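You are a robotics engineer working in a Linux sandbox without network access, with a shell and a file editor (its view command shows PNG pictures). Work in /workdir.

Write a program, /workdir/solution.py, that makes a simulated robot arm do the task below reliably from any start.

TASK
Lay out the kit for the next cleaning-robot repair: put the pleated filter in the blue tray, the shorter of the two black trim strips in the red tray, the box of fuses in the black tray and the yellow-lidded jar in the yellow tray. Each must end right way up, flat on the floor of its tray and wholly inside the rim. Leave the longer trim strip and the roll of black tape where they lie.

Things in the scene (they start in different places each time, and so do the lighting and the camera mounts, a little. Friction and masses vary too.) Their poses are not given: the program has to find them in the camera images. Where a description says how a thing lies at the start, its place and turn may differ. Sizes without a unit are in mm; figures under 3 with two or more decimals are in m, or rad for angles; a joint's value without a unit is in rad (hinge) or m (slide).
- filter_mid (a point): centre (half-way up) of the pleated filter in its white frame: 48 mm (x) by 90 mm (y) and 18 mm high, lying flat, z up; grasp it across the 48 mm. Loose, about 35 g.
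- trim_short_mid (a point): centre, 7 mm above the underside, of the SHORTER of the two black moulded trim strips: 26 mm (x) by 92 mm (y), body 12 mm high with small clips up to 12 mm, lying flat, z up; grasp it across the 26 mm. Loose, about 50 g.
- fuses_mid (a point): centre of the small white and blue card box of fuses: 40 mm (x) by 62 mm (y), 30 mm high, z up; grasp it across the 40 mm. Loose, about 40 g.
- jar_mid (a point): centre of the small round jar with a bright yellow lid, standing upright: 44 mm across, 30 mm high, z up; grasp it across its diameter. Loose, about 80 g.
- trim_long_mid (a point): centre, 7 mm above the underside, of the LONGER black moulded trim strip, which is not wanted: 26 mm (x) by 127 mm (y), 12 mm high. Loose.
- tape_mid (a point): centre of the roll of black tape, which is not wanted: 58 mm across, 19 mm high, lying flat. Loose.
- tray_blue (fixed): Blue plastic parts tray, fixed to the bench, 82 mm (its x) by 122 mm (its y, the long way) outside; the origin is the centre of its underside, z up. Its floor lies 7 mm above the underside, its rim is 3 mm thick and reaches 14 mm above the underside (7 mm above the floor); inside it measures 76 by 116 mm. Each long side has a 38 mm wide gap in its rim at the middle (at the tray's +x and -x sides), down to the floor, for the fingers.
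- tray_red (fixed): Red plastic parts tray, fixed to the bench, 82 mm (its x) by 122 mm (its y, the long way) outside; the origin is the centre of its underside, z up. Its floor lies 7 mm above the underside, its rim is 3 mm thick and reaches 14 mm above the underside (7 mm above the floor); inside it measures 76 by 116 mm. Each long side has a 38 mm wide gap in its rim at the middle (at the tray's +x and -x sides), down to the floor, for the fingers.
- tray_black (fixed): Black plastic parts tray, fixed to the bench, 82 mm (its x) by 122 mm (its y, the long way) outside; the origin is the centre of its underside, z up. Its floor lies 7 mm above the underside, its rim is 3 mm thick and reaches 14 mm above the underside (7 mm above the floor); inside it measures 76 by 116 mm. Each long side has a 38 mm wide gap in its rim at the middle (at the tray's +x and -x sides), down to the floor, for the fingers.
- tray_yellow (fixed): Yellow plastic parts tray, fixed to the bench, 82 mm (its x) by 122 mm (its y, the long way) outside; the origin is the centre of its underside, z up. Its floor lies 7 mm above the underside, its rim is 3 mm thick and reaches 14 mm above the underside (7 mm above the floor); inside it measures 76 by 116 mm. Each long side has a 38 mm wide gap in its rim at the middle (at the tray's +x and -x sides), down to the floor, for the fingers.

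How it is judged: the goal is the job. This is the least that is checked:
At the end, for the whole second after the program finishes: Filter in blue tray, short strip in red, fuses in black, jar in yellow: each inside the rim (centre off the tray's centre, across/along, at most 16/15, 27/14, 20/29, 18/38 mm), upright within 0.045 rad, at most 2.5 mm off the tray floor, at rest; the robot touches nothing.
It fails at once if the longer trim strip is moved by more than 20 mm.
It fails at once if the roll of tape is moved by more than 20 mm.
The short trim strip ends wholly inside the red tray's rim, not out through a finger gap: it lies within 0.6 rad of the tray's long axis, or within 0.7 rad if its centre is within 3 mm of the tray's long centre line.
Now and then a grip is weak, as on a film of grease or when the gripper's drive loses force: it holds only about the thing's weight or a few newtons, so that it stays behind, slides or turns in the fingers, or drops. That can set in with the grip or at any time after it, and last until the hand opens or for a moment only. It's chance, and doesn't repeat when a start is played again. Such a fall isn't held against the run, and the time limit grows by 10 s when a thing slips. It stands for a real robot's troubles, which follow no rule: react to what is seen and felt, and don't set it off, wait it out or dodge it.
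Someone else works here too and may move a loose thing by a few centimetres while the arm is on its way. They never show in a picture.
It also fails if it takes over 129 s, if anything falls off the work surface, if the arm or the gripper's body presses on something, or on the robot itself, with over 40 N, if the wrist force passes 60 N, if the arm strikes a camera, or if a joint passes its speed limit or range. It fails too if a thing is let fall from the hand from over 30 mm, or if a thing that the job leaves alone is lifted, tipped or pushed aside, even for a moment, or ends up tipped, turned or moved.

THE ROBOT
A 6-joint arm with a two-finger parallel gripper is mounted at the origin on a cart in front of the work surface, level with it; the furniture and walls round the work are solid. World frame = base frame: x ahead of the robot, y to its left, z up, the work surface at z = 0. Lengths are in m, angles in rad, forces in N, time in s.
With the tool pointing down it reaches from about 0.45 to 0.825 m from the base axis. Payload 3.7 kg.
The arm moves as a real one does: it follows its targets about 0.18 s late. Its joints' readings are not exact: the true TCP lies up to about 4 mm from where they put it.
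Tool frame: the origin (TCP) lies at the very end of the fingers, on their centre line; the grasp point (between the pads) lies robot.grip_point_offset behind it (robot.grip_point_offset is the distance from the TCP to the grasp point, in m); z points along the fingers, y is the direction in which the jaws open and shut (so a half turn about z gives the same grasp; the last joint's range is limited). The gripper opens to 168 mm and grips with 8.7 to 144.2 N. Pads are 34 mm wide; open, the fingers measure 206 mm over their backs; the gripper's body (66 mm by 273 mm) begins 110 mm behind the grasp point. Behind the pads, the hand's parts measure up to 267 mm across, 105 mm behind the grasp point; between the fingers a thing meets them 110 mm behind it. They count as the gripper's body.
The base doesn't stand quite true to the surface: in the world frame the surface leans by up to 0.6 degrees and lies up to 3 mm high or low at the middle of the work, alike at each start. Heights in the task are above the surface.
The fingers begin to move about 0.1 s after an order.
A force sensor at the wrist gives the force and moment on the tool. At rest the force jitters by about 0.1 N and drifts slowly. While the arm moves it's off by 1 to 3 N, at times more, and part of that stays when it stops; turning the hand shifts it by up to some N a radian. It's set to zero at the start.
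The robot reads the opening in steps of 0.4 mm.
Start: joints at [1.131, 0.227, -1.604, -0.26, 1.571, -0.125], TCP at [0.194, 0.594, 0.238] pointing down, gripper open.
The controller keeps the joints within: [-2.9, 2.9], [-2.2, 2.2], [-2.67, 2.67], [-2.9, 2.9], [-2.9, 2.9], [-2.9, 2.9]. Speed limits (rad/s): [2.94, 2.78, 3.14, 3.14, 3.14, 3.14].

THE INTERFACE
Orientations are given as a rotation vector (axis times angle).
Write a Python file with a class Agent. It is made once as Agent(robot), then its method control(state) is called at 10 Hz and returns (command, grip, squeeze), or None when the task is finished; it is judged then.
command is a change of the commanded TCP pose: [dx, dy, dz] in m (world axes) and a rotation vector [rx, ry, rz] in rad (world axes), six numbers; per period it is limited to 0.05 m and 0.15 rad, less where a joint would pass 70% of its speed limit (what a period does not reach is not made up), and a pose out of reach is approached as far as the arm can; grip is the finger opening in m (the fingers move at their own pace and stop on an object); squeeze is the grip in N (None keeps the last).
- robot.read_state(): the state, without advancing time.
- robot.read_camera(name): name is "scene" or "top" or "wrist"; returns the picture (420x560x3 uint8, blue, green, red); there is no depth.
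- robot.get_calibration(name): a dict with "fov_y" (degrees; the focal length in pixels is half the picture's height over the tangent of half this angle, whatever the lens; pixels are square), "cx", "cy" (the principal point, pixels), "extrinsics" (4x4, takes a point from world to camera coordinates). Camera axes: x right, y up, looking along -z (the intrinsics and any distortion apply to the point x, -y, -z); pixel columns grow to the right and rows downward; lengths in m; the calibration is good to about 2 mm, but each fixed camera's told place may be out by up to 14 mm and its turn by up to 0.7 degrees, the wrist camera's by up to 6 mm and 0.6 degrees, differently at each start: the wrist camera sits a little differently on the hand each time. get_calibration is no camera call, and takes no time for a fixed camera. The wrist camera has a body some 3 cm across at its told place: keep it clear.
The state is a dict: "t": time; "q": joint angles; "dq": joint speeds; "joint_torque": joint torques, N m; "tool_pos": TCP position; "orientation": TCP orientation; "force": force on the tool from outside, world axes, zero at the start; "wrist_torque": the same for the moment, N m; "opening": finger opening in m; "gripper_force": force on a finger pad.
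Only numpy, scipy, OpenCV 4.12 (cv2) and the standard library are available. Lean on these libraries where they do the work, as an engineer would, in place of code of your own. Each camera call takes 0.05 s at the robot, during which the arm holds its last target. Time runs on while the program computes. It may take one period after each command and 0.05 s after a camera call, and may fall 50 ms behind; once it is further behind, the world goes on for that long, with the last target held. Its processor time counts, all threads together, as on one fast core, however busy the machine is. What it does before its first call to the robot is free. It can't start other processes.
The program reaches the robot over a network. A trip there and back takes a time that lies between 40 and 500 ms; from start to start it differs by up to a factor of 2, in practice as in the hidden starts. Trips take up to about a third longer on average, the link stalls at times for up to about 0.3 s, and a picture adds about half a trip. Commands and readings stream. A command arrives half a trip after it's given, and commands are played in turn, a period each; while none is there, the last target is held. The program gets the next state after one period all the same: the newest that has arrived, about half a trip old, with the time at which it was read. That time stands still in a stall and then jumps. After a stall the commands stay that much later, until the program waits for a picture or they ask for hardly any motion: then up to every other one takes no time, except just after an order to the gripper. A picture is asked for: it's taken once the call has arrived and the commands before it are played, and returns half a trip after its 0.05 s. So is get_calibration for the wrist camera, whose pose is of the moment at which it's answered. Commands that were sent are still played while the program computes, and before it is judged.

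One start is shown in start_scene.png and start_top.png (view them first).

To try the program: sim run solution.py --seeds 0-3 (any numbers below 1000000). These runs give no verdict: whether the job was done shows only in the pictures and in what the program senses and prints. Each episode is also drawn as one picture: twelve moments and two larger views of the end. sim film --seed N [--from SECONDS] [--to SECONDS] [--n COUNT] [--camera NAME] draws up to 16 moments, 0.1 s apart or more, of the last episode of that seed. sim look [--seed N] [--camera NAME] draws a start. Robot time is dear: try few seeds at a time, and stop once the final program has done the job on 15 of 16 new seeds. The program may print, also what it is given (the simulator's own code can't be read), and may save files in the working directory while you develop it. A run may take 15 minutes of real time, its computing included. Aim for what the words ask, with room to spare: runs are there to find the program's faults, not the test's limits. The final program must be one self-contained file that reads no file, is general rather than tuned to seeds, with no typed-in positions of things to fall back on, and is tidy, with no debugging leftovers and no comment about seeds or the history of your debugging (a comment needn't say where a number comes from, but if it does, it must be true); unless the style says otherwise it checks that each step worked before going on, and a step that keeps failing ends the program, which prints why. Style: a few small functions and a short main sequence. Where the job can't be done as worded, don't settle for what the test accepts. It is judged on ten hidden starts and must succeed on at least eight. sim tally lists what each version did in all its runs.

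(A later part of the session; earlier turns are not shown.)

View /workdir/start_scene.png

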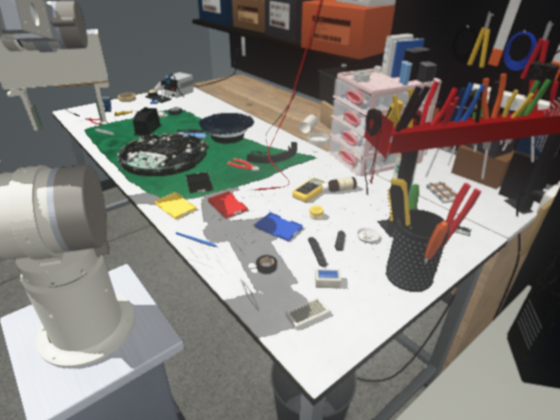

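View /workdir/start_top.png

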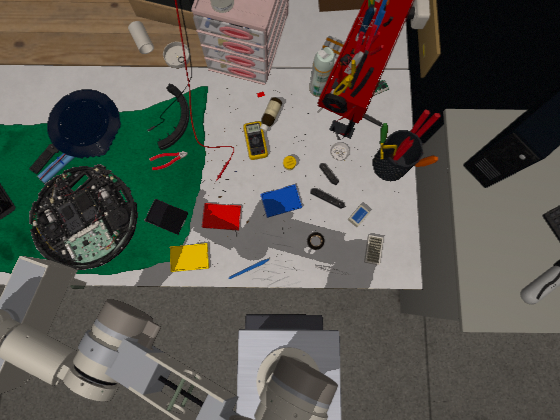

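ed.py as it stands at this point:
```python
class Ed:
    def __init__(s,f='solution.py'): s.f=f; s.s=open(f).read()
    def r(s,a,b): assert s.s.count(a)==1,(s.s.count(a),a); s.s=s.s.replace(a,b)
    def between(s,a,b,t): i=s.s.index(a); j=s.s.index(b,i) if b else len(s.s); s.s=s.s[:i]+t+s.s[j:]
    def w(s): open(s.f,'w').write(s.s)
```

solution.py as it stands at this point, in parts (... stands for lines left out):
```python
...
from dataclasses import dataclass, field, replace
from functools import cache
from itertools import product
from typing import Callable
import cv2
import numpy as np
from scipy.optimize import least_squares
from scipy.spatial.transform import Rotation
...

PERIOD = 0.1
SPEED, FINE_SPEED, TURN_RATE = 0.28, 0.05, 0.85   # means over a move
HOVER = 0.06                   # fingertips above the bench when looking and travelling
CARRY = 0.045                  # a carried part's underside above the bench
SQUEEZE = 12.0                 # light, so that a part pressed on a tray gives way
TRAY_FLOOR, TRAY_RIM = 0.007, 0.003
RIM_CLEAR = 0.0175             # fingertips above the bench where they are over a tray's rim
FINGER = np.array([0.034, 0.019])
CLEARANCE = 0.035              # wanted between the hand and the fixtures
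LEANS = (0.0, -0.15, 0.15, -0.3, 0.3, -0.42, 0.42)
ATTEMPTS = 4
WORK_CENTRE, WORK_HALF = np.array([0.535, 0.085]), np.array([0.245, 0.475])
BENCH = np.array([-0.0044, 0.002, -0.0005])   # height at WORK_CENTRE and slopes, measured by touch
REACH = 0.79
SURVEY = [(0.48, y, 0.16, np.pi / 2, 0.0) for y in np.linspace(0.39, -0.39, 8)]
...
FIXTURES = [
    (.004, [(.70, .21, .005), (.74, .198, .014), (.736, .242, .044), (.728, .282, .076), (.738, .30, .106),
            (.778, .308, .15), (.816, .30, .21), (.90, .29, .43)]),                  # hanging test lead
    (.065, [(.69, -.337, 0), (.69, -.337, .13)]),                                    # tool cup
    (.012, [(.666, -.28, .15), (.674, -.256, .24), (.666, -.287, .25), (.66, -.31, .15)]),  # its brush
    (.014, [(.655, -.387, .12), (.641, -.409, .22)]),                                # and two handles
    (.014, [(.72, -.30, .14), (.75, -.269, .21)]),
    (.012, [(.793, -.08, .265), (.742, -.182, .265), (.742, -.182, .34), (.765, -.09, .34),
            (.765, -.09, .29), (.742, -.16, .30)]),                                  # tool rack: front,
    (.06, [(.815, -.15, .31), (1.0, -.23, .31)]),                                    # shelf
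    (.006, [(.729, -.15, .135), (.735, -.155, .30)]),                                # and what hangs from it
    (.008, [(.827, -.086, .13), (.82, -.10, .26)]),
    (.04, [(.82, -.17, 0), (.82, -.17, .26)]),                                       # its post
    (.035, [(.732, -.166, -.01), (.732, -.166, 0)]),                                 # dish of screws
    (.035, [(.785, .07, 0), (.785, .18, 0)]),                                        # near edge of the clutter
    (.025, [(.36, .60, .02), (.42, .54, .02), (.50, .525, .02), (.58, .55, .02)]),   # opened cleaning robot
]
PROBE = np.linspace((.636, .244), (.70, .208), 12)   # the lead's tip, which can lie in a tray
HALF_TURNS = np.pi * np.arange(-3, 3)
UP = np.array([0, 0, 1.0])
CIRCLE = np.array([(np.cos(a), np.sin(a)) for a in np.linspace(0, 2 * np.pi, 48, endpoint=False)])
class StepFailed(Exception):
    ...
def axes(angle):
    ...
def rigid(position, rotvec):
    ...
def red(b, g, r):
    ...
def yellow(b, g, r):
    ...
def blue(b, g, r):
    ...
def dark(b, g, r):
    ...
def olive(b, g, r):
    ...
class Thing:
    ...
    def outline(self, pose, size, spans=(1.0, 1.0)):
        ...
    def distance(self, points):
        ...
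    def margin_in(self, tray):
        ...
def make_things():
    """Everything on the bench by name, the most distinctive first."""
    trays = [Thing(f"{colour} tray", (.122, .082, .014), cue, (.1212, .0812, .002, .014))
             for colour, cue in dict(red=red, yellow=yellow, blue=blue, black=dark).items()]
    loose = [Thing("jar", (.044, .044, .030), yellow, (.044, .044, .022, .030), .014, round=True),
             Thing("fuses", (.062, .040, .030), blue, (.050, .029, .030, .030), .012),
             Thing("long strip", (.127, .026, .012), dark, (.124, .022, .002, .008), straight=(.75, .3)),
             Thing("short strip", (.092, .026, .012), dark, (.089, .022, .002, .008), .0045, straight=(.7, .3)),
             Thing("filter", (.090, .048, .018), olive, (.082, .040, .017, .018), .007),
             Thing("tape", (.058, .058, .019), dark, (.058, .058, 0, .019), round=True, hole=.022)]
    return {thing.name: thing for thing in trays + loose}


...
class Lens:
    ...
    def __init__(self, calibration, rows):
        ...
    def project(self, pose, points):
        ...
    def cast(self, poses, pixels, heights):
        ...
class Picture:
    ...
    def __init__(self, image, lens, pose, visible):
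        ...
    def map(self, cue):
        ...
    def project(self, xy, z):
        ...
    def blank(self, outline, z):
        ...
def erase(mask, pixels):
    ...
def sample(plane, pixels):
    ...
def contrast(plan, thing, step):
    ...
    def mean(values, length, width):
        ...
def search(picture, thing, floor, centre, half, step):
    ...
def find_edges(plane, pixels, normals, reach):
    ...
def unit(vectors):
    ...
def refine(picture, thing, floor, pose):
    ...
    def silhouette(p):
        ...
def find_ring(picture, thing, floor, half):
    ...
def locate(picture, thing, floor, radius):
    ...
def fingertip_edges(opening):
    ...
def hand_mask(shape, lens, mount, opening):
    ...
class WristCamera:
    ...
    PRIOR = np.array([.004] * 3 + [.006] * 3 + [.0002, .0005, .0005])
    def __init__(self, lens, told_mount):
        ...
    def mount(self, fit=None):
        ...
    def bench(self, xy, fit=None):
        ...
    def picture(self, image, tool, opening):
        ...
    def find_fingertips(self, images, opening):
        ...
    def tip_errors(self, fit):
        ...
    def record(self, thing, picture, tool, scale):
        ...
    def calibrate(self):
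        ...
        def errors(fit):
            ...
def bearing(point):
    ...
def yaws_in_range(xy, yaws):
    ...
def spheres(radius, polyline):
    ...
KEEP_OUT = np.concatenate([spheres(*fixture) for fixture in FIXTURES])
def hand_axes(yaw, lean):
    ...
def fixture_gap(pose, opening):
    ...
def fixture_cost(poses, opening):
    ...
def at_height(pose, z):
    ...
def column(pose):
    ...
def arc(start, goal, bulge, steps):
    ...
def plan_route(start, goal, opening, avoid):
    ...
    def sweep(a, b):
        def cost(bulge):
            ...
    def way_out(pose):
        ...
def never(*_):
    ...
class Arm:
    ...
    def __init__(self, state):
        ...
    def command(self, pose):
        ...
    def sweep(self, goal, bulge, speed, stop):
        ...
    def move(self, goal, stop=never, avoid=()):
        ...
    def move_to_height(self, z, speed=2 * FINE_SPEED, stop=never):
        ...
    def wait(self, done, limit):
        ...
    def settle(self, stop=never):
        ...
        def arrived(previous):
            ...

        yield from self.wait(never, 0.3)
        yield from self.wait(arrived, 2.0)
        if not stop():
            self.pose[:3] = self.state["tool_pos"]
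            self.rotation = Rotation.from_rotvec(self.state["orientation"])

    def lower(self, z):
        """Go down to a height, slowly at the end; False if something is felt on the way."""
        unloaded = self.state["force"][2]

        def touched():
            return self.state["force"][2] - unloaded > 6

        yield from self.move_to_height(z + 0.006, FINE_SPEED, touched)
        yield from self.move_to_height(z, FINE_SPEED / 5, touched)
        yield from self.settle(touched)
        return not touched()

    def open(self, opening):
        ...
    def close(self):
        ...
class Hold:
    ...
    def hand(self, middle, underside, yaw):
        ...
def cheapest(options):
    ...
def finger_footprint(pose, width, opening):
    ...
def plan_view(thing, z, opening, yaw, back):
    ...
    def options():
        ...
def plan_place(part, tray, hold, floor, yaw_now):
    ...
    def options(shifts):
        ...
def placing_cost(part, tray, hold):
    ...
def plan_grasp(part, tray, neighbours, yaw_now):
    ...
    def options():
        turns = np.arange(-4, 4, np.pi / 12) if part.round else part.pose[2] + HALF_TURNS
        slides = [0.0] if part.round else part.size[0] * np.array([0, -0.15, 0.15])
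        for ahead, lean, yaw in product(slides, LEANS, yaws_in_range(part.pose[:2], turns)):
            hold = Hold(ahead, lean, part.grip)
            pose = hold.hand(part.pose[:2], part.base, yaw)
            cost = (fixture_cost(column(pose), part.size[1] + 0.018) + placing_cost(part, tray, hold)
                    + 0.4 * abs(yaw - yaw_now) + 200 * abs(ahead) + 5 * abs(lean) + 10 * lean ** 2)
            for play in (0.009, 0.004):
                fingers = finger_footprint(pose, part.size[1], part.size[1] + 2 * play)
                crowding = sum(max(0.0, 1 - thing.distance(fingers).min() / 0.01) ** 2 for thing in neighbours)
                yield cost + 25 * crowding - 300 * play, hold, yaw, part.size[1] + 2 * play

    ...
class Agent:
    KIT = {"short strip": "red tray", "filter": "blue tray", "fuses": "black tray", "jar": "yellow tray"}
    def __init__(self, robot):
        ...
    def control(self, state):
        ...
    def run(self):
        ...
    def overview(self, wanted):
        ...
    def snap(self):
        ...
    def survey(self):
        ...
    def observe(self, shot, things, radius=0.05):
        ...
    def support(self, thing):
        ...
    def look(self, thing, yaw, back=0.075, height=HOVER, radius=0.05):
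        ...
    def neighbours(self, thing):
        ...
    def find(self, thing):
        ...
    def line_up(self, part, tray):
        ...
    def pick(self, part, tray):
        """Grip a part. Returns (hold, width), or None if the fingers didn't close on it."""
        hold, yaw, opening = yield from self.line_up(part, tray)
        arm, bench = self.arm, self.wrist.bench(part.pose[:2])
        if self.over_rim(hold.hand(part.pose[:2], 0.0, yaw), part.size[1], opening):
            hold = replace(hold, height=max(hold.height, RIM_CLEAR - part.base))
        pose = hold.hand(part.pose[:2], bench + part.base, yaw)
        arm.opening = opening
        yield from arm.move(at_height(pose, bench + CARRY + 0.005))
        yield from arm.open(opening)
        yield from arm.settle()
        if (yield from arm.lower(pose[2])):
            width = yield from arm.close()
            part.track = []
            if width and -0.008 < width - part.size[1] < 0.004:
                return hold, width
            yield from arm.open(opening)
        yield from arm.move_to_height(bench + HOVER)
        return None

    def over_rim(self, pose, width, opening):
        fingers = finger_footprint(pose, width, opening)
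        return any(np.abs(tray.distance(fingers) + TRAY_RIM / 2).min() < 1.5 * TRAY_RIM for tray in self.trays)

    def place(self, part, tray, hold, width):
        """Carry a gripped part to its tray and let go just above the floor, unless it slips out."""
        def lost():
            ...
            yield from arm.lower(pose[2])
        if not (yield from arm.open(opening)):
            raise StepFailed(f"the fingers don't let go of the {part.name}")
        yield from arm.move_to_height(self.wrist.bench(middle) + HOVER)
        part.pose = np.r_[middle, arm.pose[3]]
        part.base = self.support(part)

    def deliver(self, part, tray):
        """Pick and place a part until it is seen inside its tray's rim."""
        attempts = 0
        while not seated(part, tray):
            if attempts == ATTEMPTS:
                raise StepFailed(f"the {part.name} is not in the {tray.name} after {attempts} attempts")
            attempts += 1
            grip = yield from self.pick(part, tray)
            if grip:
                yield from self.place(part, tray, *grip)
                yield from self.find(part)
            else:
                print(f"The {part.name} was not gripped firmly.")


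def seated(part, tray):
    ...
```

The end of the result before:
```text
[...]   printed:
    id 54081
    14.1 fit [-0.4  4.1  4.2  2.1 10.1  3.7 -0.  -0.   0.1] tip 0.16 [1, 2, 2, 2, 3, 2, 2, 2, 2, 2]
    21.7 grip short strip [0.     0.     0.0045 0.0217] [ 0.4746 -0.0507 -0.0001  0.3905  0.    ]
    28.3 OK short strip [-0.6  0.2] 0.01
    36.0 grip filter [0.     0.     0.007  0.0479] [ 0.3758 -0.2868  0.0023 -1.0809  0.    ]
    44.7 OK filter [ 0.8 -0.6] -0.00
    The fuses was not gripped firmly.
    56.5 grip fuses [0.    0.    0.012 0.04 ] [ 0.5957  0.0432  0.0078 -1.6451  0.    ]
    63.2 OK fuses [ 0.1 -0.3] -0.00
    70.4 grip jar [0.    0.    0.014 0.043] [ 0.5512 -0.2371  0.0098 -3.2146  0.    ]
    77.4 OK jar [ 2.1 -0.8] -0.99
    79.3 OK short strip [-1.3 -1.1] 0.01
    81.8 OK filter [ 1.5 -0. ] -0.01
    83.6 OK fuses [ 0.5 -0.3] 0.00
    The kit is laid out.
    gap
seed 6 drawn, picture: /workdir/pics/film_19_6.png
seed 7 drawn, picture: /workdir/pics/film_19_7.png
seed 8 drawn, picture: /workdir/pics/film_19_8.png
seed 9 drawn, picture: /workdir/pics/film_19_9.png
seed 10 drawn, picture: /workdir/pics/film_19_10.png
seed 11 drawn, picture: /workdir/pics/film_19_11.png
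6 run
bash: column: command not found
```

```bash
cd /workdir; python3 toptest.py 1 32 | cut -d' ' -f1,6- | paste - - ; cat > drop.py <<'E'

_B=Agent
class Agent(_B):
    def run(s):
        s.rng=np.random.default_rng(int(s.id)); s.todo=set(s.rng.choice(list(s.KIT),2,replace=False))
        s.KIT={k:v for k,v in s.KIT.items() if k in s.todo}
        yield from _B.run(s)
    def place(s,part,tray,hold,width):
        if part.name not in s.todo: return (yield from _B.place(s,part,tray,hold,width))
        s.todo.remove(part.name); a=s.arm; s.L['slip']=1
        xy=tray.pose[:2]+unit(a.pose[:2]-tray.pose[:2])*s.rng.uniform(.035,.075); yaw=plan_place(part,tray,hold,.003,a.pose[3])[2][3]; yaw+=.15*(a.pose[3]-yaw)
        yield from a.move_to_height(a.pose[2]+CARRY); yield from a.move(hold.hand(xy,.04,yaw)); yield from a.move_to_height(a.pose[2]-.018); yield from a.settle()
        yield from a.open(width+.007); yield from a.move_to_height(HOVER); part.pose=np.r_[xy+.015,yaw]; part.base=s.support(part); s.p('DROP',part.name,(xy-tray.pose[:2])@axes(tray.pose[2]).T)
E
(cat solution.py; echo VERB=0; echo PROBE=0; cat log.py drop.py) > devdrop.py; sim run devdrop.py --seeds 17-20
```

```text
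1 145/19 88/21 83/22 103/56 100/34 105/11 58/27	2 98/18 88/14 82/21 109/57 87/36 114/7 52/30
3 81/22 86/9 87/21 105/57 100/41 112/9 54/27	4 105/19 87/23 85/20 102/50 82/35 150/20 56/24
5 107/18 88/23 83/19 101/49 83/36 173/24 56/24	6 108/23 89/14 77/21 75/53 64/32 84/10 32/21
7 170/30 84/10 83/22 86/50 94/35 98/11 46/40	8 117/31 88/6 85/19 107/59 109/41 120/7 61/44
9 102/18 87/21 88/21 107/53 90/34 180/47 52/25	10 69/34 89/23 84/23 119/53 94/32 109/11 56/31
11 108/14 90/21 78/20 85/50 86/28 82/10 47/19	12 115/26 89/15 75/22 104/62 89/40 115/11 45/32
13 128/18 80/18 88/21 125/58 104/46 108/14 64/22	14 87/26 88/14 83/21 74/38 71/29 76/16 44/22
15 133/34 85/19 88/22 104/49 88/36 108/12 51/35	16 69/25 87/15 82/21 66/40 67/27 94/16 36/18
17 127/21 87/5 87/20 123/57 98/42 128/15 61/26	18 46/19 86/5 82/20 79/40 72/42 64/14 42/26
19 109/19 86/19 87/22 114/60 98/34 107/10 53/27	20 108/19 87/8 82/22 104/54 98/25 94/12 51/18
21 148/22 85/15 78/22 76/59 99/37 39/7 23/21	22 90/31 85/11 85/21 76/48 89/24 68/13 51/18
23 134/18 84/1 87/21 96/56 97/27 145/19 55/24	24 142/33 87/11 84/20 103/47 82/34 110/12 47/40
25 105/20 83/25 79/21 108/63 79/31 128/18 46/26	26 69/18 87/19 80/21 51/37 56/27 56/10 31/20
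27 123/15 88/8 82/21 77/42 74/33 85/16 38/25	28 142/20 85/25 81/22 104/61 108/34 106/7 24/24
29 108/19 86/23 86/20 116/55 98/34 106/12 61/26	30 134/34 89/14 80/22 120/62 105/41 108/13 58/39
31 137/25 88/20 86/22 93/41 75/26 102/12 44/18	
seed 17: ran (70.81 s, 3.77 s of it while the program computed)
  peaks (forces smoothed over 0.04 s; joint_speed as a share of its limit): {'wrist_N': 4.63, 'joint_speed': 0.49}
  printed:
    id 51333
    14.7 fit [ 1.4 -1.7 -4.  -1.2  4.9  6.6 -0.  -0.   0. ] tip 0.16 [1, 2, 2, 1, 2, 3, 1, 2, 3, 2]
    The filter was not gripped firmly.
    33.7 DROP filter [-0.0564  0.0059]
    34.9 see filt 1.24 0.996 1.00 [0.5698 0.2305 1.1804] bench -4.4
    36.4 see filt 1.07 1.029 1.00 [0.5698 0.2295 1.1851] bench -4.4
    39.9 grip filter [ 0.     -0.15    0.0105  0.0482] [ 0.5708  0.2326  0.0153  1.1851 -0.15  ]
    45.7 OK filter [-0.6  1.1] -0.03
    57.4 DROP jar [-0.0699 -0.0236]
    58.6 see jar! 0.33 0.990 0.46 [0.4677 0.1336 1.1877] bench -4.6
    60.3 see jar! 0.31 1.004 0.54 [0.4677 0.1336 1.1877] bench -4.6
    67.5 see jar! 0.30 0.941 0.33 [0.436 0.1   0.   ] bench -4.7
    69.0 see jar! 0.31 1.000 0.54 [0.436 0.1   0.   ] bench -4.7
    Stopped: the jar can't be found lying the right way up.
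    gap
seed 18: ran (51.08 s, 3.25 s of it while the program computed)
  peaks (forces smoothed over 0.04 s; joint_speed as a share of its limit): {'wrist_N': 4.88, 'joint_speed': 0.39}; upsets: ['filter was moved 35 mm at 10.0 s']
  printed:
    id 54151
    15.3 fit [-0.5  5.  -2.3 -0.7  2.8  4.1 -0.1  0.   0.1] tip 0.18 [2, 2, 1, 1, 2, 3, 2, 3, 1, 2]
    25.9 DROP short strip [-0.039  0.061]
    26.9 see shor 0.63 0.975 0.98 [0.481  0.0198 1.4535] bench -4.6
    28.3 see shor 0.75 0.999 1.00 [0.4814 0.019  1.4543] bench -4.6
    The short strip was not gripped firmly.
    35.8 see shor 0.75 0.997 1.00 [0.4815 0.0188 1.4549] bench -4.6
    The short strip was not gripped firmly.
    43.3 see shor 0.72 1.000 1.00 [0.4814 0.0188 1.4523] bench -4.6
    The short strip was not gripped firmly.
    Stopped: the short strip is not in the red tray after 4 attempts.
    gap
seed 19: ran (69.88 s, 3.48 s of it while the program computed)
  peaks (forces smoothed over 0.04 s; joint_speed as a share of its limit): {'wrist_N': 5.96, 'joint_speed': 0.42}
  printed:
    id 55248
    15.1 fit [ 2.1  2.8  0.9 -6.2 -2.6  7.2 -0.1 -0.   0. ] tip 0.16 [2, 2, 1, 2, 2, 2, 2, 2, 2, 2]
    28.5 DROP short strip [-0.0398  0.005 ]
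    29.8 see shor 1.04 0.995 1.00 [0.5165 0.3515 1.7925] bench -4.7
    31.5 see shor 1.14 0.978 1.00 [0.5155 0.3512 1.805 ] bench -4.7
    35.3 grip short strip [0.     0.     0.007  0.0209] [ 0.5159  0.3507  0.0128 -1.3366  0.    ]
    41.2 OK short strip [ 1.7 -0.2] 0.03
    52.4 DROP filter [-0.0628 -0.0046]
    54.1 see filt 1.27 1.011 0.96 [0.5469 0.1597 1.6233] bench -4.6
    55.7 see filt 1.05 1.051 0.92 [0.5459 0.1575 1.6178] bench -4.6
    60.0 grip filter [-0.0135 -0.42    0.007   0.0479] [ 0.5471  0.135   0.0159 -1.5238 -0.42  ]
    66.1 OK filter [ 2.6 -0.7] 0.00
    68.1 OK short strip [2.3 0.1] 0.02
    The kit is laid out.
    gap 28.8 67.8167
seed 20: ran (63.44 s, 3.61 s of it while the program computed)
  peaks (forces smoothed over 0.04 s; joint_speed as a share of its limit): {'wrist_N': 4.54, 'joint_speed': 0.6}; upsets: ['filter was moved 26 mm at 8.8 s']
  printed:
    id 53686
    13.8 fit [-0.6  1.1 -1.5  1.2 -2.2 -3.2 -0.1 -0.   0. ] tip 0.15 [1, 2, 2, 1, 2, 2, 2, 2, 3, 0]
    24.8 DROP short strip [-0.0396 -0.0091]
    25.9 see shor 0.83 1.004 0.88 [0.403  0.1862 1.6212] bench -4.8
    27.3 see shor 0.80 1.022 0.92 [0.4026 0.1868 1.6243] bench -4.9
    30.9 grip short strip [0.     0.     0.007  0.0217] [0.4025 0.1874 0.0128 1.6243 0.    ]
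    36.6 OK short strip [-0.  -0.2] -0.00
    47.4 DROP fuses [-0.0595  0.0052]
    49.1 see fuse 0.73 1.015 1.00 [0.6049 0.3184 2.097 ] bench -4.5
    50.7 see fuse 0.84 1.013 1.00 [0.6041 0.3185 2.0972] bench -4.5
    54.0 grip fuses [0.    0.    0.012 0.04 ] [ 0.6046  0.3177  0.0182 -1.0444  0.    ]
    59.6 OK fuses [ 0.5 -0.6] 0.00
    61.7 OK short strip [-0.1 -1.3] -0.00
    The kit is laid out.
    gap 26.7 43.5083
seed 17 drawn, picture: /workdir/pics/film_23_17.png
seed 18 drawn, picture: /workdir/pics/film_23_18.png
seed 19 drawn, picture: /workdir/pics/film_23_19.png
seed 20 drawn, picture: /workdir/pics/film_23_20.png
4 run
```

```bash
cd /workdir; python3 - <<'E'
import pickle,cv2,numpy as np
a=pickle.load(open('d/r51333.pkl','rb'))['ann'];b=pickle.load(open('d/r54151.pkl','rb'))['ann']
cv2.imwrite('m.png',cv2.resize(np.vstack([np.hstack([a[-4][:300],a[-2][:300]]),np.hstack([b[-4][:300],b[-1][:300]])]),None,fx=1.5,fy=1.5))
E
```

View /workdir/m.png

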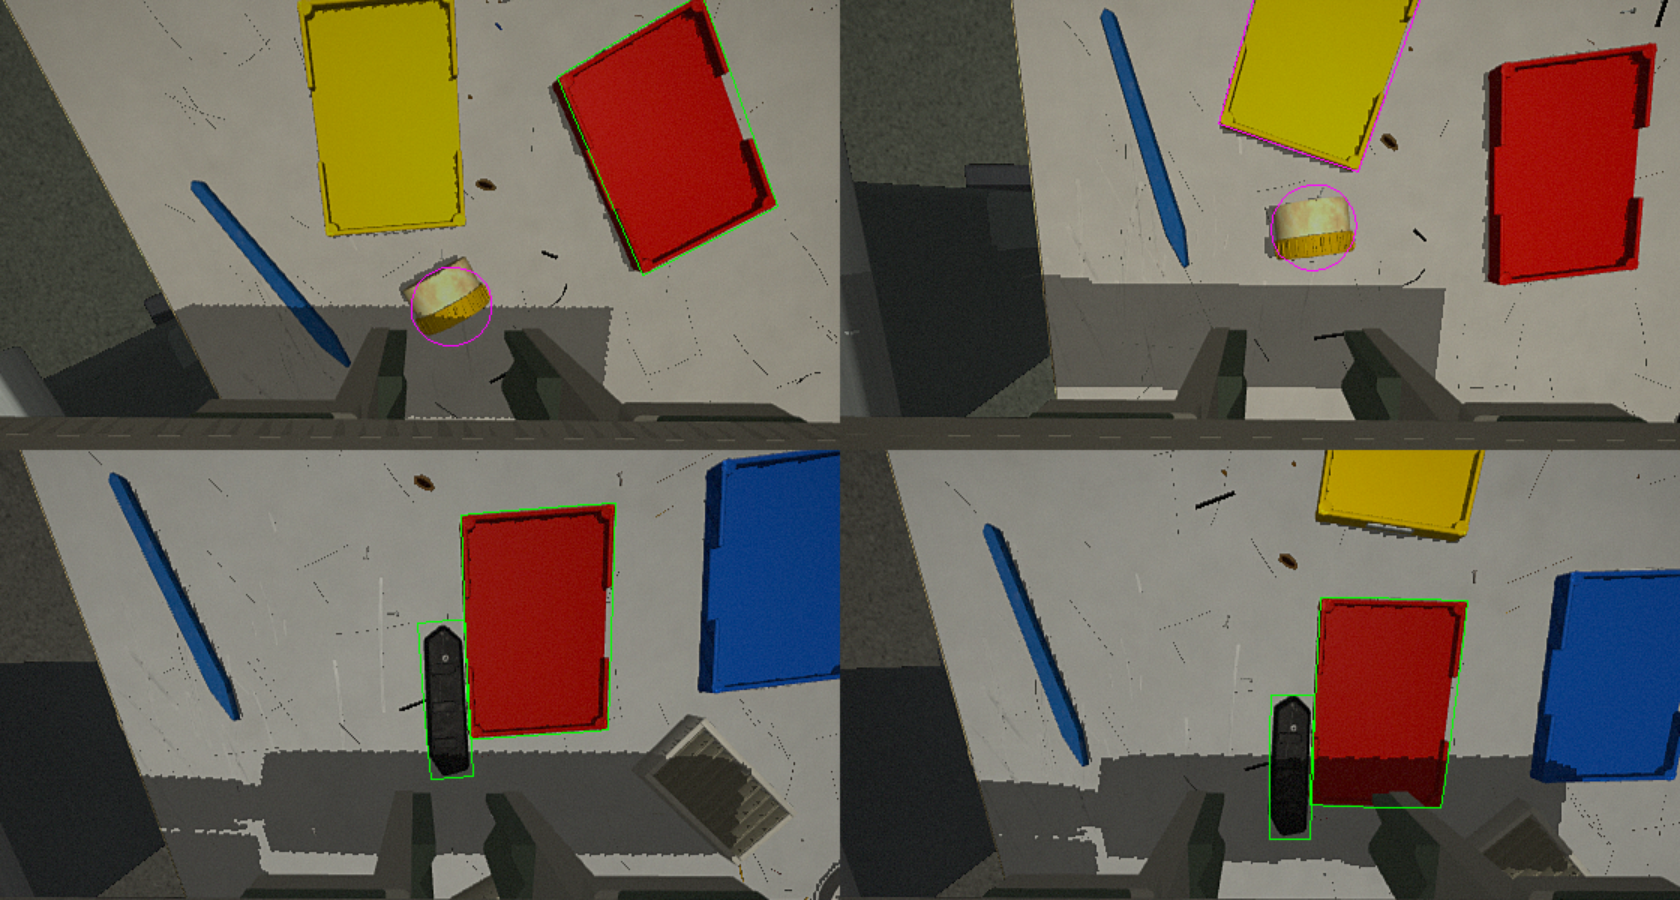

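```bash
cd /workdir; python3 - <<'E'
from ed import Ed
e=Ed()
e.between("    def lower(self","    def open(",'''    def lower(self, z, stop=never):
        """Go down to a height, slowly at the end; False if stop() or a contact prevents it."""
        unloaded = self.state["force"][2]

        def halted():
            return stop() or self.state["force"][2] - unloaded > 6

        for height, speed in ((z + 0.006, FINE_SPEED), (z, FINE_SPEED / 5)):
            yield from self.move_to_height(height, speed, halted)
            if halted() and not stop():
                yield from self.wait(never, 0.3)    # a real contact outlasts the sensor's jolts
        if not halted():
            yield from self.settle(halted)
        return not halted()

''')
e.r('''            for play in (0.009, 0.004):
''','''            for play in (0.009, 0.006, 0.003):
''')
e.r('''                crowding = sum(max(0.0, 1 - thing.distance(fingers).min() / 0.01) ** 2 for thing in neighbours)
                yield cost + 25 * crowding - 300 * play, hold,''','''                gaps = [play, *(thing.distance(fingers).min() for thing in neighbours)]
                crowding = sum(max(0.0, 1 - gap / 0.009) ** 2 for gap in gaps)
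                yield cost + 20 * crowding, hold,''')
e.r("part.size[1], opening):\n            hold = replace","part.size[1], opening, 0.001):\n            hold = replace")
e.between("    def over_rim","    def deliver",'''    def over_rim(self, pose, width, opening, margin):
        """Whether the fingers would come down within a margin of any tray's rim."""
        fingers = finger_footprint(pose, width, opening)
        return any(np.abs(tray.distance(fingers) + TRAY_RIM / 2).min() < TRAY_RIM / 2 + margin for tray in self.trays)

    def place(self, part, tray, hold, width):
        """Carry a gripped part to its tray and let go just above the floor, unless it slips out."""
        def lost():
            return self.arm.state["opening"] < width - 0.008

        arm, bench, opening = self.arm, self.wrist.bench(tray.pose[:2]), width + 0.007
        _, middle, pose = plan_place(part, tray, hold, bench + RELEASE, arm.pose[3])
        if self.over_rim(pose, width, opening, 0.003):
            pose[2] += max(0.0, RIM_CLEAR - RELEASE - hold.height)
        others = [thing for thing in self.things.values() if thing not in (part, tray)]
        yield from arm.move_to_height(arm.pose[2] + CARRY - part.base, FINE_SPEED, lost)
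        yield from arm.move(hold.hand(middle, bench + CARRY, pose[3]), lost, others)
        yield from arm.settle(lost)
        yield from arm.lower(pose[2], lost)
        if lost():
            print(f"The {part.name} slipped out of the fingers.")
            middle, arm.opening = arm.state["tool_pos"][:2], opening
        elif arm.state["tool_pos"][2] > pose[2] + 0.025:
            raise StepFailed(f"something blocks the way down into the {tray.name}")
        elif not (yield from arm.open(opening)):
            raise StepFailed(f"the fingers don't let go of the {part.name}")
        yield from arm.move_to_height(self.wrist.bench(middle) + HOVER)
        part.pose = np.r_[middle, arm.pose[3]]
        part.base = self.support(part)

''')
e.r("RIM_CLEAR = ","RELEASE = TRAY_FLOOR + 0.001   # a part's underside above the bench when it is let go\nRIM_CLEAR = ")
e.s=e.s.replace('Thing("fuses"','Thing("fuse box"').replace('"fuses": ','"fuse box": ')
e.w()
E
cat solution.py; python3 -m pyflakes solution.py; awk 'length>120' solution.py
```

```text
"""Lay out the repair kit: four parts, each into its own tray.

The top camera tells roughly what lies where. The wrist camera, calibrated on the
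fingertips and on repeated sightings, gives exact poses and the bench's height.
Steps that take time are generators that yield one command per control period.
"""
from dataclasses import dataclass, field, replace
from functools import cache
from itertools import product
from typing import Callable

import cv2
import numpy as np
from scipy.optimize import least_squares
from scipy.spatial.transform import Rotation

cv2.setNumThreads(1)

PERIOD = 0.1
SPEED, FINE_SPEED, TURN_RATE = 0.28, 0.05, 0.85   # means over a move
HOVER = 0.06                   # fingertips above the bench when looking and travelling
CARRY = 0.045                  # a carried part's underside above the bench
SQUEEZE = 12.0                 # light, so that a part pressed on a tray gives way
TRAY_FLOOR, TRAY_RIM = 0.007, 0.003
RELEASE = TRAY_FLOOR + 0.001   # a part's underside above the bench when it is let go
RIM_CLEAR = 0.0175             # fingertips above the bench where they are over a tray's rim
FINGER = np.array([0.034, 0.019])
CLEARANCE = 0.035              # wanted between the hand and the fixtures
LEANS = (0.0, -0.15, 0.15, -0.3, 0.3, -0.42, 0.42)
ATTEMPTS = 4
WORK_CENTRE, WORK_HALF = np.array([0.535, 0.085]), np.array([0.245, 0.475])
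BENCH = np.array([-0.0044, 0.002, -0.0005])   # height at WORK_CENTRE and slopes, measured by touch
REACH = 0.79
SURVEY = [(0.48, y, 0.16, np.pi / 2, 0.0) for y in np.linspace(0.39, -0.39, 8)]
# Fixed surroundings that the hand keeps away from, as (radius, polyline).
FIXTURES = [
    (.004, [(.70, .21, .005), (.74, .198, .014), (.736, .242, .044), (.728, .282, .076), (.738, .30, .106),
            (.778, .308, .15), (.816, .30, .21), (.90, .29, .43)]),                  # hanging test lead
    (.065, [(.69, -.337, 0), (.69, -.337, .13)]),                                    # tool cup
    (.012, [(.666, -.28, .15), (.674, -.256, .24), (.666, -.287, .25), (.66, -.31, .15)]),  # its brush
    (.014, [(.655, -.387, .12), (.641, -.409, .22)]),                                # and two handles
    (.014, [(.72, -.30, .14), (.75, -.269, .21)]),
    (.012, [(.793, -.08, .265), (.742, -.182, .265), (.742, -.182, .34), (.765, -.09, .34),
            (.765, -.09, .29), (.742, -.16, .30)]),                                  # tool rack: front,
    (.06, [(.815, -.15, .31), (1.0, -.23, .31)]),                                    # shelf
    (.006, [(.729, -.15, .135), (.735, -.155, .30)]),                                # and what hangs from it
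    (.008, [(.827, -.086, .13), (.82, -.10, .26)]),
    (.04, [(.82, -.17, 0), (.82, -.17, .26)]),                                       # its post
    (.035, [(.732, -.166, -.01), (.732, -.166, 0)]),                                 # dish of screws
    (.035, [(.785, .07, 0), (.785, .18, 0)]),                                        # near edge of the clutter
    (.025, [(.36, .60, .02), (.42, .54, .02), (.50, .525, .02), (.58, .55, .02)]),   # opened cleaning robot
]
PROBE = np.linspace((.636, .244), (.70, .208), 12)   # the lead's tip, which can lie in a tray
HALF_TURNS = np.pi * np.arange(-3, 3)
UP = np.array([0, 0, 1.0])
CIRCLE = np.array([(np.cos(a), np.sin(a)) for a in np.linspace(0, 2 * np.pi, 48, endpoint=False)])


class StepFailed(Exception):
    """A step can't be completed; the message says why."""


def axes(angle):
    """Rows: the unit vectors along and across a heading."""
    c, s = np.cos(angle), np.sin(angle)
    return np.array([[c, s], [-s, c]])


def rigid(position, rotvec):
    matrix = np.eye(4)
    matrix[:3, :3], matrix[:3, 3] = Rotation.from_rotvec(rotvec).as_matrix(), position
    return matrix


# ---------------------------------------------------------------- things and their looks
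# Cues take white-balanced (b, g, r) planes, and are near 1 on the thing and 0 on the bench.

def red(b, g, r):
    return np.clip((1 - np.maximum(g, b) / r - 0.2) / 0.4, 0, 1)


def yellow(b, g, r):
    return np.clip(((np.minimum(r, g) - b) / np.maximum(r, g) - 0.1) / 0.4, 0, 1)


def blue(b, g, r):
    return np.clip((1 - np.maximum(r, g) / b) / 0.28, 0, 1)


def dark(b, g, r):
    high, low = np.maximum(np.maximum(b, g), r), np.minimum(np.minimum(b, g), r)
    return -np.log(np.clip(2 * high - low, 0.12, 1.5))


def olive(b, g, r):
    warm = np.interp(cv2.medianBlur(np.log(r / b), 3), [-0.05, 0.26, 0.42], [-0.5, 2.6, 0])
    return (warm * np.clip(0.7 + dark(b, g, r), 0, 1)).astype(np.float32)


@dataclass(eq=False)
class Thing:
    name: str
    size: tuple                 # length, width, height
    cue: Callable               # brings out the patch by which the thing is recognised
    patch: tuple                # its length, width, bottom height and top height
    grip: float = 0.0           # fingertips above the underside when held
    round: bool = False
    hole: float = 0.0
    straight: tuple = (0.95, 0.9)               # share of its flanks and ends that is straight
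    pose: np.ndarray = None     # x, y, heading of the long axis
    base: float = 0.0           # underside above the bench
    track: list = field(default_factory=list)   # sightings since it last moved

    def outline(self, pose, size, spans=(1.0, 1.0)):
        """Points round a footprint, over a share of its flanks and ends, and their outward normals."""
        if self.round:
            points = normals = CIRCLE
        else:
            normals = np.repeat([[1.0, 0], [0, 1], [-1, 0], [0, -1]], 12, axis=0)
            points = normals + normals[:, ::-1] * spans * np.tile(np.linspace(-1, 1, 12), 4)[:, None]
        return pose[:2] + points * size[:2] / 2 @ axes(pose[2]), normals @ axes(pose[2])

    def distance(self, points):
        """Signed distance of points from the footprint, negative inside."""
        local = (points - self.pose[:2]) @ axes(self.pose[2]).T
        if self.round:
            return np.linalg.norm(local, axis=-1) - self.size[0] / 2
        return (np.abs(local) - np.array(self.size[:2]) / 2).max(axis=-1)

    def margin_in(self, tray):
        """Least room between the footprint and the inside of a tray's rim."""
        return -tray.distance(self.outline(self.pose, self.size)[0]).max() - TRAY_RIM


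def make_things():
    """Everything on the bench by name, the most distinctive first."""
    trays = [Thing(f"{colour} tray", (.122, .082, .014), cue, (.1212, .0812, .002, .014))
             for colour, cue in dict(red=red, yellow=yellow, blue=blue, black=dark).items()]
    loose = [Thing("jar", (.044, .044, .030), yellow, (.044, .044, .022, .030), .014, round=True),
             Thing("fuse box", (.062, .040, .030), blue, (.050, .029, .030, .030), .012),
             Thing("long strip", (.127, .026, .012), dark, (.124, .022, .002, .008), straight=(.75, .3)),
             Thing("short strip", (.092, .026, .012), dark, (.089, .022, .002, .008), .0045, straight=(.7, .3)),
             Thing("filter", (.090, .048, .018), olive, (.082, .040, .017, .018), .007),
             Thing("tape", (.058, .058, .019), dark, (.058, .058, 0, .019), round=True, hole=.022)]
    return {thing.name: thing for thing in trays + loose}


# ---------------------------------------------------------------- pictures

class Lens:
    """Pinhole model. A camera pose takes camera coordinates to those of the points."""

    def __init__(self, calibration, rows):
        self.focal = rows / 2 / np.tan(np.radians(calibration["fov_y"]) / 2) * np.array([1, -1])
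        self.centre = np.array([calibration["cx"], calibration["cy"]])

    def project(self, pose, points):
        local = (points - pose[:3, 3]) @ pose[:3, :3]
        return self.centre - self.focal * local[..., :2] / local[..., 2:]

    def cast(self, poses, pixels, heights):
        """The (x, y) at which each pixel's ray, from its own pose, is at its own height."""
        local = np.c_[(pixels - self.centre) / self.focal, -np.ones(len(pixels))]
        rays, origins = np.einsum("nij,nj->ni", poses[:, :3, :3], local), poses[:, :3, 3]
        return (origins + rays * ((heights - origins[:, 2]) / rays[:, 2])[:, None])[:, :2]


class Picture:
    """An image balanced so that the lit bench is white, with the pose it was taken from."""

    def __init__(self, image, lens, pose, visible):
        self.lens, self.pose, self.visible = lens, pose, visible.astype(np.float32)
        colours = image[::3, ::3][visible[::3, ::3] > 0] + 4.0
        level = colours.min(axis=1)
        white = np.median(colours[level > 0.8 * np.percentile(level, 97)], axis=0)
        self.colour = (image + np.float32(4)) / white.astype(np.float32)
        self.maps = {}

    def map(self, cue):
        if cue not in self.maps:
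            self.maps[cue] = cue(*cv2.split(self.colour)) * self.visible
        return self.maps[cue]

    def project(self, xy, z):
        return self.lens.project(self.pose, np.c_[xy, np.broadcast_to(z, len(xy))])

    def blank(self, outline, z):
        """Hide what is inside an outline from further searches."""
        erase(self.visible, self.project(outline, z))
        self.maps.clear()


def erase(mask, pixels):
    cv2.fillConvexPoly(mask, cv2.convexHull(pixels.round().astype(np.int32)), 0)


def sample(plane, pixels):
    return cv2.remap(plane, pixels.astype(np.float32), None, cv2.INTER_LINEAR)


def contrast(plan, thing, step):
    """For each cell of a plan view: how evenly a patch centred there stands out on all sides."""
    def mean(values, length, width):
        along, across = (np.clip(n / 2 + 0.5 - abs(np.arange(-int(n / 2 + 1), int(n / 2 + 2))), 0, 1) / n
                         for n in (length / step, width / step))
        return cv2.sepFilter2D(values, -1, along, across)

    length, width = thing.patch[:2]
    core = (0.8 * length, 0.8 * width) if thing.round else (0.95 * length, 0.85 * width)
    inside, ends, flanks = mean(plan, *core), mean(plan, 0.004, 0.6 * width), mean(plan, 0.7 * length, 0.004)
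    around = [np.roll(band, sign * int((extent / 2 + 0.003) / step + 1), axis)
              for band, extent, axis in ((ends, length, 1), (flanks, width, 0)) for sign in (1, -1)]
    if thing.hole:
        around.append(mean(plan, thing.hole, thing.hole))
    else:
        inside -= 0.5 * np.sqrt(np.abs(mean(plan * plan, *core) - inside ** 2))
    return inside - 0.6 * np.max(around, axis=0) - 0.4 * np.mean(around, axis=0)


def search(picture, thing, floor, centre, half, step):
    """The best rough pose of a thing within centre +- half, and its contrast."""
    n = int((np.linalg.norm(half) + thing.patch[0] / 2 + 0.01) / step)
    ticks = np.arange(-n, n + 1, dtype=np.float32) * step
    grid = np.dstack(np.meshgrid(ticks, ticks))
    corners = np.array([[-1, -1], [1, -1], [1, 1], [-1, 1]]) * n
    best = (None, -np.inf)
    for angle in [0.0] if thing.round else np.linspace(0, np.pi, 24, endpoint=False):
        pixels = picture.project(centre + corners * step @ axes(angle), floor + np.mean(thing.patch[2:]))
        warp = cv2.getPerspectiveTransform(np.float32(pixels), np.float32(corners + n))
        score = contrast(cv2.warpPerspective(picture.map(thing.cue), warp, grid.shape[:2]), thing, step)
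        offsets = cv2.transform(grid, axes(angle).T)
        in_reach = cv2.magnitude(*cv2.split(offsets + np.float32(centre))) < REACH
        _, peak, _, (col, row) = cv2.minMaxLoc(score, cv2.inRange(offsets, -half, half) * in_reach)
        if peak > best[1]:
            best = (np.r_[centre + offsets[row, col], angle], peak)
    return best


def find_edges(plane, pixels, normals, reach):
    """Where the plane falls most steeply along each pixel's normal, and by how much."""
    steps = np.arange(-reach - 1, reach + 1.01, 0.25)
    profile = sample(plane, pixels[:, None] + steps[:, None] * normals[:, None])
    profile = cv2.GaussianBlur(profile, (9, 1), 2)
    fall = profile[:, 1:-7] - profile[:, 7:-1]
    return pixels + steps[4:-4][fall.argmax(axis=1), None] * normals, fall.max(axis=1)


def unit(vectors):
    return vectors / np.linalg.norm(vectors, axis=-1, keepdims=True)


def refine(picture, thing, floor, pose):
    """Fit the patch's silhouette to edges: (pose, apparent scale, how well all four sides are found)."""
    def silhouette(p):
        points, normals = thing.outline(p, np.multiply(thing.patch, p[3]), thing.straight)
        facing = ((picture.pose[:2, 3] - points) * normals).sum(axis=1) > 0
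        heights = floor + np.where(facing, *thing.patch[2:])
        pixels = picture.project(points, heights)
        return pixels, unit(picture.project(points + 0.001 * normals, heights) - pixels)

    plane = picture.map(dark if thing.cue is olive else thing.cue)
    fit = np.r_[pose, 1.0]
    for reach in (5, 3, 2):
        pixels, normals = silhouette(fit)
        edges, fall = find_edges(plane, pixels, normals, reach)
        good = (fall > 0.08) & (sample(picture.visible, (edges + 2 * normals)[None])[0] > 0.99)
        result = least_squares(
            lambda p: np.r_[((silhouette(p)[0] - edges) * normals).sum(axis=1)[good], (p[3] - 1) * 20,
                            p[2] - pose[2]],
            fit, loss="cauchy", f_scale=0.6, x_scale=[.001, .001, .02, .02], max_nfev=6)
        fit = result.x
    good[good] = np.abs(result.fun[:-2]) < 2
    return fit[:3], fit[3], min(good.mean(), 0.4 + good.reshape(4, -1).mean(axis=1).min())


def find_ring(picture, thing, floor, half):
    """Find a round thing on a ground of its own colour by its rim alone; None if there is none."""
    step, radius = 0.001, thing.patch[0] / 2
    ticks = np.arange(-half[0] - radius, half[0] + radius, step)
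    grid = thing.pose[:2] + np.dstack(np.meshgrid(ticks, ticks))
    pixels = picture.project(grid.reshape(-1, 2), floor + thing.patch[3]).reshape(grid.shape)
    plan = np.log(sample(picture.colour[..., 1], pixels) + 0.05)
    slope = (cv2.Scharr(plan, -1, 1, 0) + 1j * cv2.Scharr(plan, -1, 0, 1)) / 16
    direction = slope ** 2 / (abs(slope) ** 2 + 0.04 ** 2)      # the doubled angle ignores an edge's sign
    cells = np.arange(-round(radius / step) - 2, round(radius / step) + 3)
    spokes = cells + 1j * cells[:, None]
    ring = (abs(abs(spokes) - radius / step) < 1.2) * np.exp(2j * np.angle(spokes))
    quarters = [ring * (np.angle(spokes) // (np.pi / 2) % 4 == i) for i in range(4)]
    support = [(cv2.filter2D(direction.real, -1, quarter.real) + cv2.filter2D(direction.imag, -1, quarter.imag))
               / abs(quarter).sum() for quarter in quarters]
    score = np.sort(support, axis=0)[:2].mean(axis=0)
    score *= cv2.blur(sample(picture.map(thing.cue), pixels), (25, 25)) > 0.6
    _, peak, _, (col, row) = cv2.minMaxLoc(score)
    return np.r_[grid[row, col], 0.0] if peak > 0.42 else None


def locate(picture, thing, floor, radius):
    """(pose, apparent scale) of a thing near its last place. Either is None if not clearly seen."""
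    half = np.full(2, radius)
    pose, score = search(picture, thing, floor, thing.pose[:2], half, 0.002)
< truncated lines 301-569 >
...ous: self.state["opening"] < wide - 0.002
                             and abs(self.state["opening"] - previous["opening"]) < 0.0003, 3.0)
        firm = yield from self.wait(lambda previous: self.state["gripper_force"] > 0.6 * SQUEEZE, 0.6)
        return self.state["opening"] if firm else None


# ---------------------------------------------------------------- where to look, grip and let go

@dataclass(frozen=True)
class Hold:
    """How a part sits in the hand."""
    ahead: float    # its middle ahead of the grip
    lean: float     # the hand's lean while the part is level
    height: float   # the fingers' lowest edge above its underside

    def hand(self, middle, underside, yaw):
        """The hand's pose for the part at a place. Leaning pads grip nearer their lower corner."""
        tilt = np.sin(self.lean)
        return np.r_[middle - (self.ahead + 0.02 * tilt) * axes(yaw)[0],
                     underside + self.height + abs(tilt) * FINGER[0] / 2, yaw, self.lean]


def cheapest(options):
    return min(options, key=lambda option: option[0])


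def finger_footprint(pose, width, opening):
    """Points on the ground that the fingers cover between a grip's width and an opening."""
    along = np.linspace(-0.5, 0.5, 7) * FINGER[0] + 0.01 * pose[4]
    across = np.linspace(width / 2, opening / 2 + FINGER[1], 8)
    return pose[:2] + np.array(list(product(along, np.r_[across, -across]))) @ axes(pose[3])


def plan_view(thing, z, opening, yaw, back):
    """A hand pose that shows a thing: at the wished yaw and distance behind it, if there is room."""
    def options():
        for turn, distance in [(0.0, back), *product(np.linspace(-np.pi, np.pi, 21), (0.075, 0.11))]:
            xy = thing.pose[:2] - distance * axes(yaw + turn)[0]
            pose = np.r_[unit(xy) * np.clip(np.linalg.norm(xy), 0.43, REACH), z, yaw + turn, 0.0]
            if yaws_in_range(pose[:2], [pose[3]]):
                yield fixture_cost([pose], opening) + abs(turn) + 10 * abs(distance - back), pose

    return cheapest(options())[1]


def plan_place(part, tray, hold, floor, yaw_now):
    """(cost, the part's middle, the hand's pose): square and central, if the fixtures allow."""
    def options(shifts):
        for turn, along, across in shifts:
            middle = tray.pose[:2] + np.array([along, across]) @ axes(tray.pose[2])
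            spread = np.abs(axes(0 if part.round else turn)) @ part.size[:2]
            margin = ((tray.size[:2] - spread) / 2 - TRAY_RIM - np.abs([along, across])).min()
            if margin < 0.005:
                continue
            on_probe = max(0.0, 0.004 - replace(part, pose=np.r_[middle, tray.pose[2] + turn]).distance(PROBE).min())
            for yaw in yaws_in_range(middle, tray.pose[2] + turn + HALF_TURNS):
                pose = hold.hand(middle, floor, yaw)
                yield (fixture_cost(column(pose), part.size[1] + 0.01) + 0.015 / margin + 300 * on_probe
                       + abs(turn) + 30 * np.hypot(along, across) + 0.4 * abs(yaw - yaw_now), middle, pose)

    central = cheapest(options([(0, 0, 0)]))
    if not fixture_cost(column(central[2]), part.size[1] + 0.01) and tray.distance(PROBE).min() > 0:
        return central
    turns = np.linspace(-1, 1, 7) * (1.5 if part.round else 0.33)
    return cheapest(options(product(turns, np.array([-0.25, 0, 0.25]) * (tray.size[0] - part.size[0]), (-.008, 0, .008))))


@cache
def placing_cost(part, tray, hold):
    return plan_place(part, tray, hold, TRAY_FLOOR, 0.0)[0]


def plan_grasp(part, tray, neighbours, yaw_now):
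    """The (hold, yaw, opening) that leaves most room for the hand, here and at the tray."""
    def options():
        turns = np.arange(-4, 4, np.pi / 12) if part.round else part.pose[2] + HALF_TURNS
        slides = [0.0] if part.round else part.size[0] * np.array([0, -0.15, 0.15])
        for ahead, lean, yaw in product(slides, LEANS, yaws_in_range(part.pose[:2], turns)):
            hold = Hold(ahead, lean, part.grip)
            pose = hold.hand(part.pose[:2], part.base, yaw)
            cost = (fixture_cost(column(pose), part.size[1] + 0.018) + placing_cost(part, tray, hold)
                    + 0.4 * abs(yaw - yaw_now) + 200 * abs(ahead) + 5 * abs(lean) + 10 * lean ** 2)
            for play in (0.009, 0.006, 0.003):
                fingers = finger_footprint(pose, part.size[1], part.size[1] + 2 * play)
                gaps = [play, *(thing.distance(fingers).min() for thing in neighbours)]
                crowding = sum(max(0.0, 1 - gap / 0.009) ** 2 for gap in gaps)
                yield cost + 20 * crowding, hold, yaw, part.size[1] + 2 * play

    return cheapest(options())[1:]


# ---------------------------------------------------------------- the job

class Agent:
    KIT = {"short strip": "red tray", "filter": "blue tray", "fuse box": "black tray", "jar": "yellow tray"}

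    def __init__(self, robot):
        self.robot, self.things = robot, make_things()
        self.trays = [self.things[name] for name in self.KIT.values()]
        self.arm, self.wrist = Arm(robot.read_state()), None
        self.parked = self.arm.pose.copy()
        self.steps = self.run()

    def control(self, state):
        self.arm.state = state
        return next(self.steps, None)

    def run(self):
        jobs = [(self.things[part], self.things[tray]) for part, tray in self.KIT.items()]
        try:
            self.overview(self.things.values())
            yield from self.survey()
            for part, tray in jobs:
                yield from self.deliver(part, tray)
            for part, tray in jobs[:-1]:
                yield from self.find(part)
                yield from self.deliver(part, tray)
            print("The kit is laid out.")
        except StepFailed as failure:
            print(f"Stopped: {failure}.")

    def overview(self, wanted):
        """Find things roughly with the top camera."""
        image, calibration = self.robot.read_camera("top"), self.robot.get_calibration("top")
        lens, pose = Lens(calibration, len(image)), np.linalg.inv(calibration["extrinsics"])
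        picture = Picture(image, lens, pose, np.ones(image.shape[:2]))
        for x, y, z, radius in KEEP_OUT[KEEP_OUT[:, 3] > 0.05]:
            picture.blank([x, y] + radius * CIRCLE, z)
        for thing in wanted:
            thing.pose, _ = search(picture, thing, 0.0, WORK_CENTRE, WORK_HALF, 0.003)
            picture.blank(thing.outline(thing.pose, np.add(thing.size, 0.008))[0], thing.size[2])

    def snap(self):
        """A wrist image with the tool pose and the opening at which it was taken."""
        yield from self.arm.settle()
        image, state = self.robot.read_camera("wrist"), self.robot.read_state()
        return image, rigid(state["tool_pos"], state["orientation"]), state["opening"]

    def survey(self):
        """Sweep the wrist camera over the bench to calibrate it and measure everything."""
        shots = []
        for pose in SURVEY:
            yield from self.arm.move(pose)
            shots.append((yield from self.snap()))
        calibration, (image, tool, opening) = self.robot.get_calibration("wrist"), shots[-1]
        self.wrist = WristCamera(Lens(calibration, len(image)), np.linalg.inv(calibration["extrinsics"] @ tool))
        self.wrist.find_fingertips([shot[0] for shot in shots], opening)
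        for shot in shots:
            self.observe(shot, self.things.values(), 0.065)
            self.wrist.calibrate()
        for tray in self.trays:
            if not tray.track:
                yield from self.find(tray)

    def observe(self, shot, things, radius=0.05):
        """Update the poses of those things that a wrist shot shows, and return them."""
        whole, twin, seen = self.wrist.picture(*shot), self.things["long strip"], []
        for thing in things:
            picture = whole
            if thing.name == "short strip" and twin.track:     # the long strip must never pass for it
                picture = self.wrist.picture(*shot)
                picture.blank(twin.outline(twin.pose, twin.size)[0], 0.0)
            floor = self.wrist.bench(thing.pose[:2]) + thing.base
            if not sample(picture.visible, picture.project(thing.pose[None, :2], floor)[None])[0, 0]:
                continue
            pose, scale = locate(picture, thing, floor, 0.004 if thing in self.trays and thing.track else radius)
            if pose is None:
                continue
            if np.linalg.norm(pose[:2] - thing.pose[:2]) > 0.008:
                thing.track = []
            thing.pose = pose
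            seen.append(thing)
            if thing not in self.trays:
                thing.base = self.support(thing)
            if scale and not thing.base:
                self.wrist.record(thing, picture, shot[1], scale)
        return seen

    def support(self, thing):
        """How high the trays hold the middle of a thing's underside."""
        outline = thing.outline(thing.pose, thing.size)[0]
        for tray in self.trays:
            if tray.distance(outline).min() < -0.002:
                on_rim = thing.margin_in(tray) < 0 and tray.distance(thing.pose[:2]) < 0
                return (TRAY_FLOOR + tray.size[2]) / 2 if on_rim else TRAY_FLOOR
        return 0.0

    def look(self, thing, yaw, back=0.075, height=HOVER, radius=0.05):
        """Go and measure a thing and its neighbours; False if it isn't within radius of its place."""
        z = self.wrist.bench(thing.pose[:2]) + height
        yield from self.arm.move(plan_view(thing, z, self.arm.opening, yaw, back))
        shot = yield from self.snap()
        seen = self.observe(shot, [thing], radius)
        self.observe(shot, self.neighbours(thing))
        self.wrist.calibrate()
        return bool(seen)

    def neighbours(self, thing):
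        return [other for other in self.things.values() if 0 < other.distance(thing.pose[:2]) < 0.11]

    def find(self, thing):
        """Look for a thing where it should be, then from higher up, then with the top camera."""
        for ask_top_camera in (False, True):
            if ask_top_camera:
                yield from self.arm.move(SURVEY[0])
                yield from self.arm.move(self.parked)
                yield from self.arm.settle()
                self.overview([thing])
                yield from self.arm.move(SURVEY[0])
            for height, radius in ((HOVER, 0.05), (0.15, 0.13)):
                if (yield from self.look(thing, self.arm.pose[3], height=height, radius=radius)):
                    return
        raise StepFailed(f"the {thing.name} can't be found lying the right way up")

    def line_up(self, part, tray):
        """Hover by a part until it is seen where it was last seen, and plan its grasp."""
        self.arm.opening = part.size[1] + 0.05
        for _ in range(ATTEMPTS):
            expected, yaw = part.pose[:2], plan_grasp(part, tray, self.neighbours(part), self.arm.pose[3])[1]
            if not (yield from self.look(part, yaw, back=max(0.0, part.size[0] / 2 - 0.03))):
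                yield from self.find(part)
            if np.linalg.norm(part.pose[:2] - expected) < 0.006:
                return plan_grasp(part, tray, self.neighbours(part), self.arm.pose[3])
        raise StepFailed(f"the {part.name} is somewhere else at every look")

    def pick(self, part, tray):
        """Grip a part. Returns (hold, width), or None if the fingers didn't close on it."""
        hold, yaw, opening = yield from self.line_up(part, tray)
        arm, bench = self.arm, self.wrist.bench(part.pose[:2])
        if self.over_rim(hold.hand(part.pose[:2], 0.0, yaw), part.size[1], opening, 0.001):
            hold = replace(hold, height=max(hold.height, RIM_CLEAR - part.base))
        pose = hold.hand(part.pose[:2], bench + part.base, yaw)
        arm.opening = opening
        yield from arm.move(at_height(pose, bench + CARRY + 0.005))
        yield from arm.open(opening)
        yield from arm.settle()
        if (yield from arm.lower(pose[2])):
            width = yield from arm.close()
            part.track = []
            if width and -0.008 < width - part.size[1] < 0.004:
                return hold, width
            yield from arm.open(opening)
        yield from arm.move_to_height(bench + HOVER)
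        return None

    def over_rim(self, pose, width, opening, margin):
        """Whether the fingers would come down within a margin of any tray's rim."""
        fingers = finger_footprint(pose, width, opening)
        return any(np.abs(tray.distance(fingers) + TRAY_RIM / 2).min() < TRAY_RIM / 2 + margin for tray in self.trays)

    def place(self, part, tray, hold, width):
        """Carry a gripped part to its tray and let go just above the floor, unless it slips out."""
        def lost():
            return self.arm.state["opening"] < width - 0.008

        arm, bench, opening = self.arm, self.wrist.bench(tray.pose[:2]), width + 0.007
        _, middle, pose = plan_place(part, tray, hold, bench + RELEASE, arm.pose[3])
        if self.over_rim(pose, width, opening, 0.003):
            pose[2] += max(0.0, RIM_CLEAR - RELEASE - hold.height)
        others = [thing for thing in self.things.values() if thing not in (part, tray)]
        yield from arm.move_to_height(arm.pose[2] + CARRY - part.base, FINE_SPEED, lost)
        yield from arm.move(hold.hand(middle, bench + CARRY, pose[3]), lost, others)
        yield from arm.settle(lost)
        yield from arm.lower(pose[2], lost)
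        if lost():
            print(f"The {part.name} slipped out of the fingers.")
            middle, arm.opening = arm.state["tool_pos"][:2], opening
        elif arm.state["tool_pos"][2] > pose[2] + 0.025:
            raise StepFailed(f"something blocks the way down into the {tray.name}")
        elif not (yield from arm.open(opening)):
            raise StepFailed(f"the fingers don't let go of the {part.name}")
        yield from arm.move_to_height(self.wrist.bench(middle) + HOVER)
        part.pose = np.r_[middle, arm.pose[3]]
        part.base = self.support(part)

    def deliver(self, part, tray):
        """Pick and place a part until it is seen inside its tray's rim."""
        attempts = 0
        while not seated(part, tray):
            if attempts == ATTEMPTS:
                raise StepFailed(f"the {part.name} is not in the {tray.name} after {attempts} attempts")
            attempts += 1
            grip = yield from self.pick(part, tray)
            if grip:
                yield from self.place(part, tray, *grip)
                yield from self.find(part)
            else:
                print(f"The {part.name} was not gripped firmly.")


def seated(part, tray):
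    aligned = part.size[0] < tray.size[1] or abs(np.sin(part.pose[2] - tray.pose[2])) < 0.45
    return aligned and part.margin_in(tray) > 0.002
    return cheapest(options(product(turns, np.array([-0.25, 0, 0.25]) * (tray.size[0] - part.size[0]), (-.008, 0, .008))))
```

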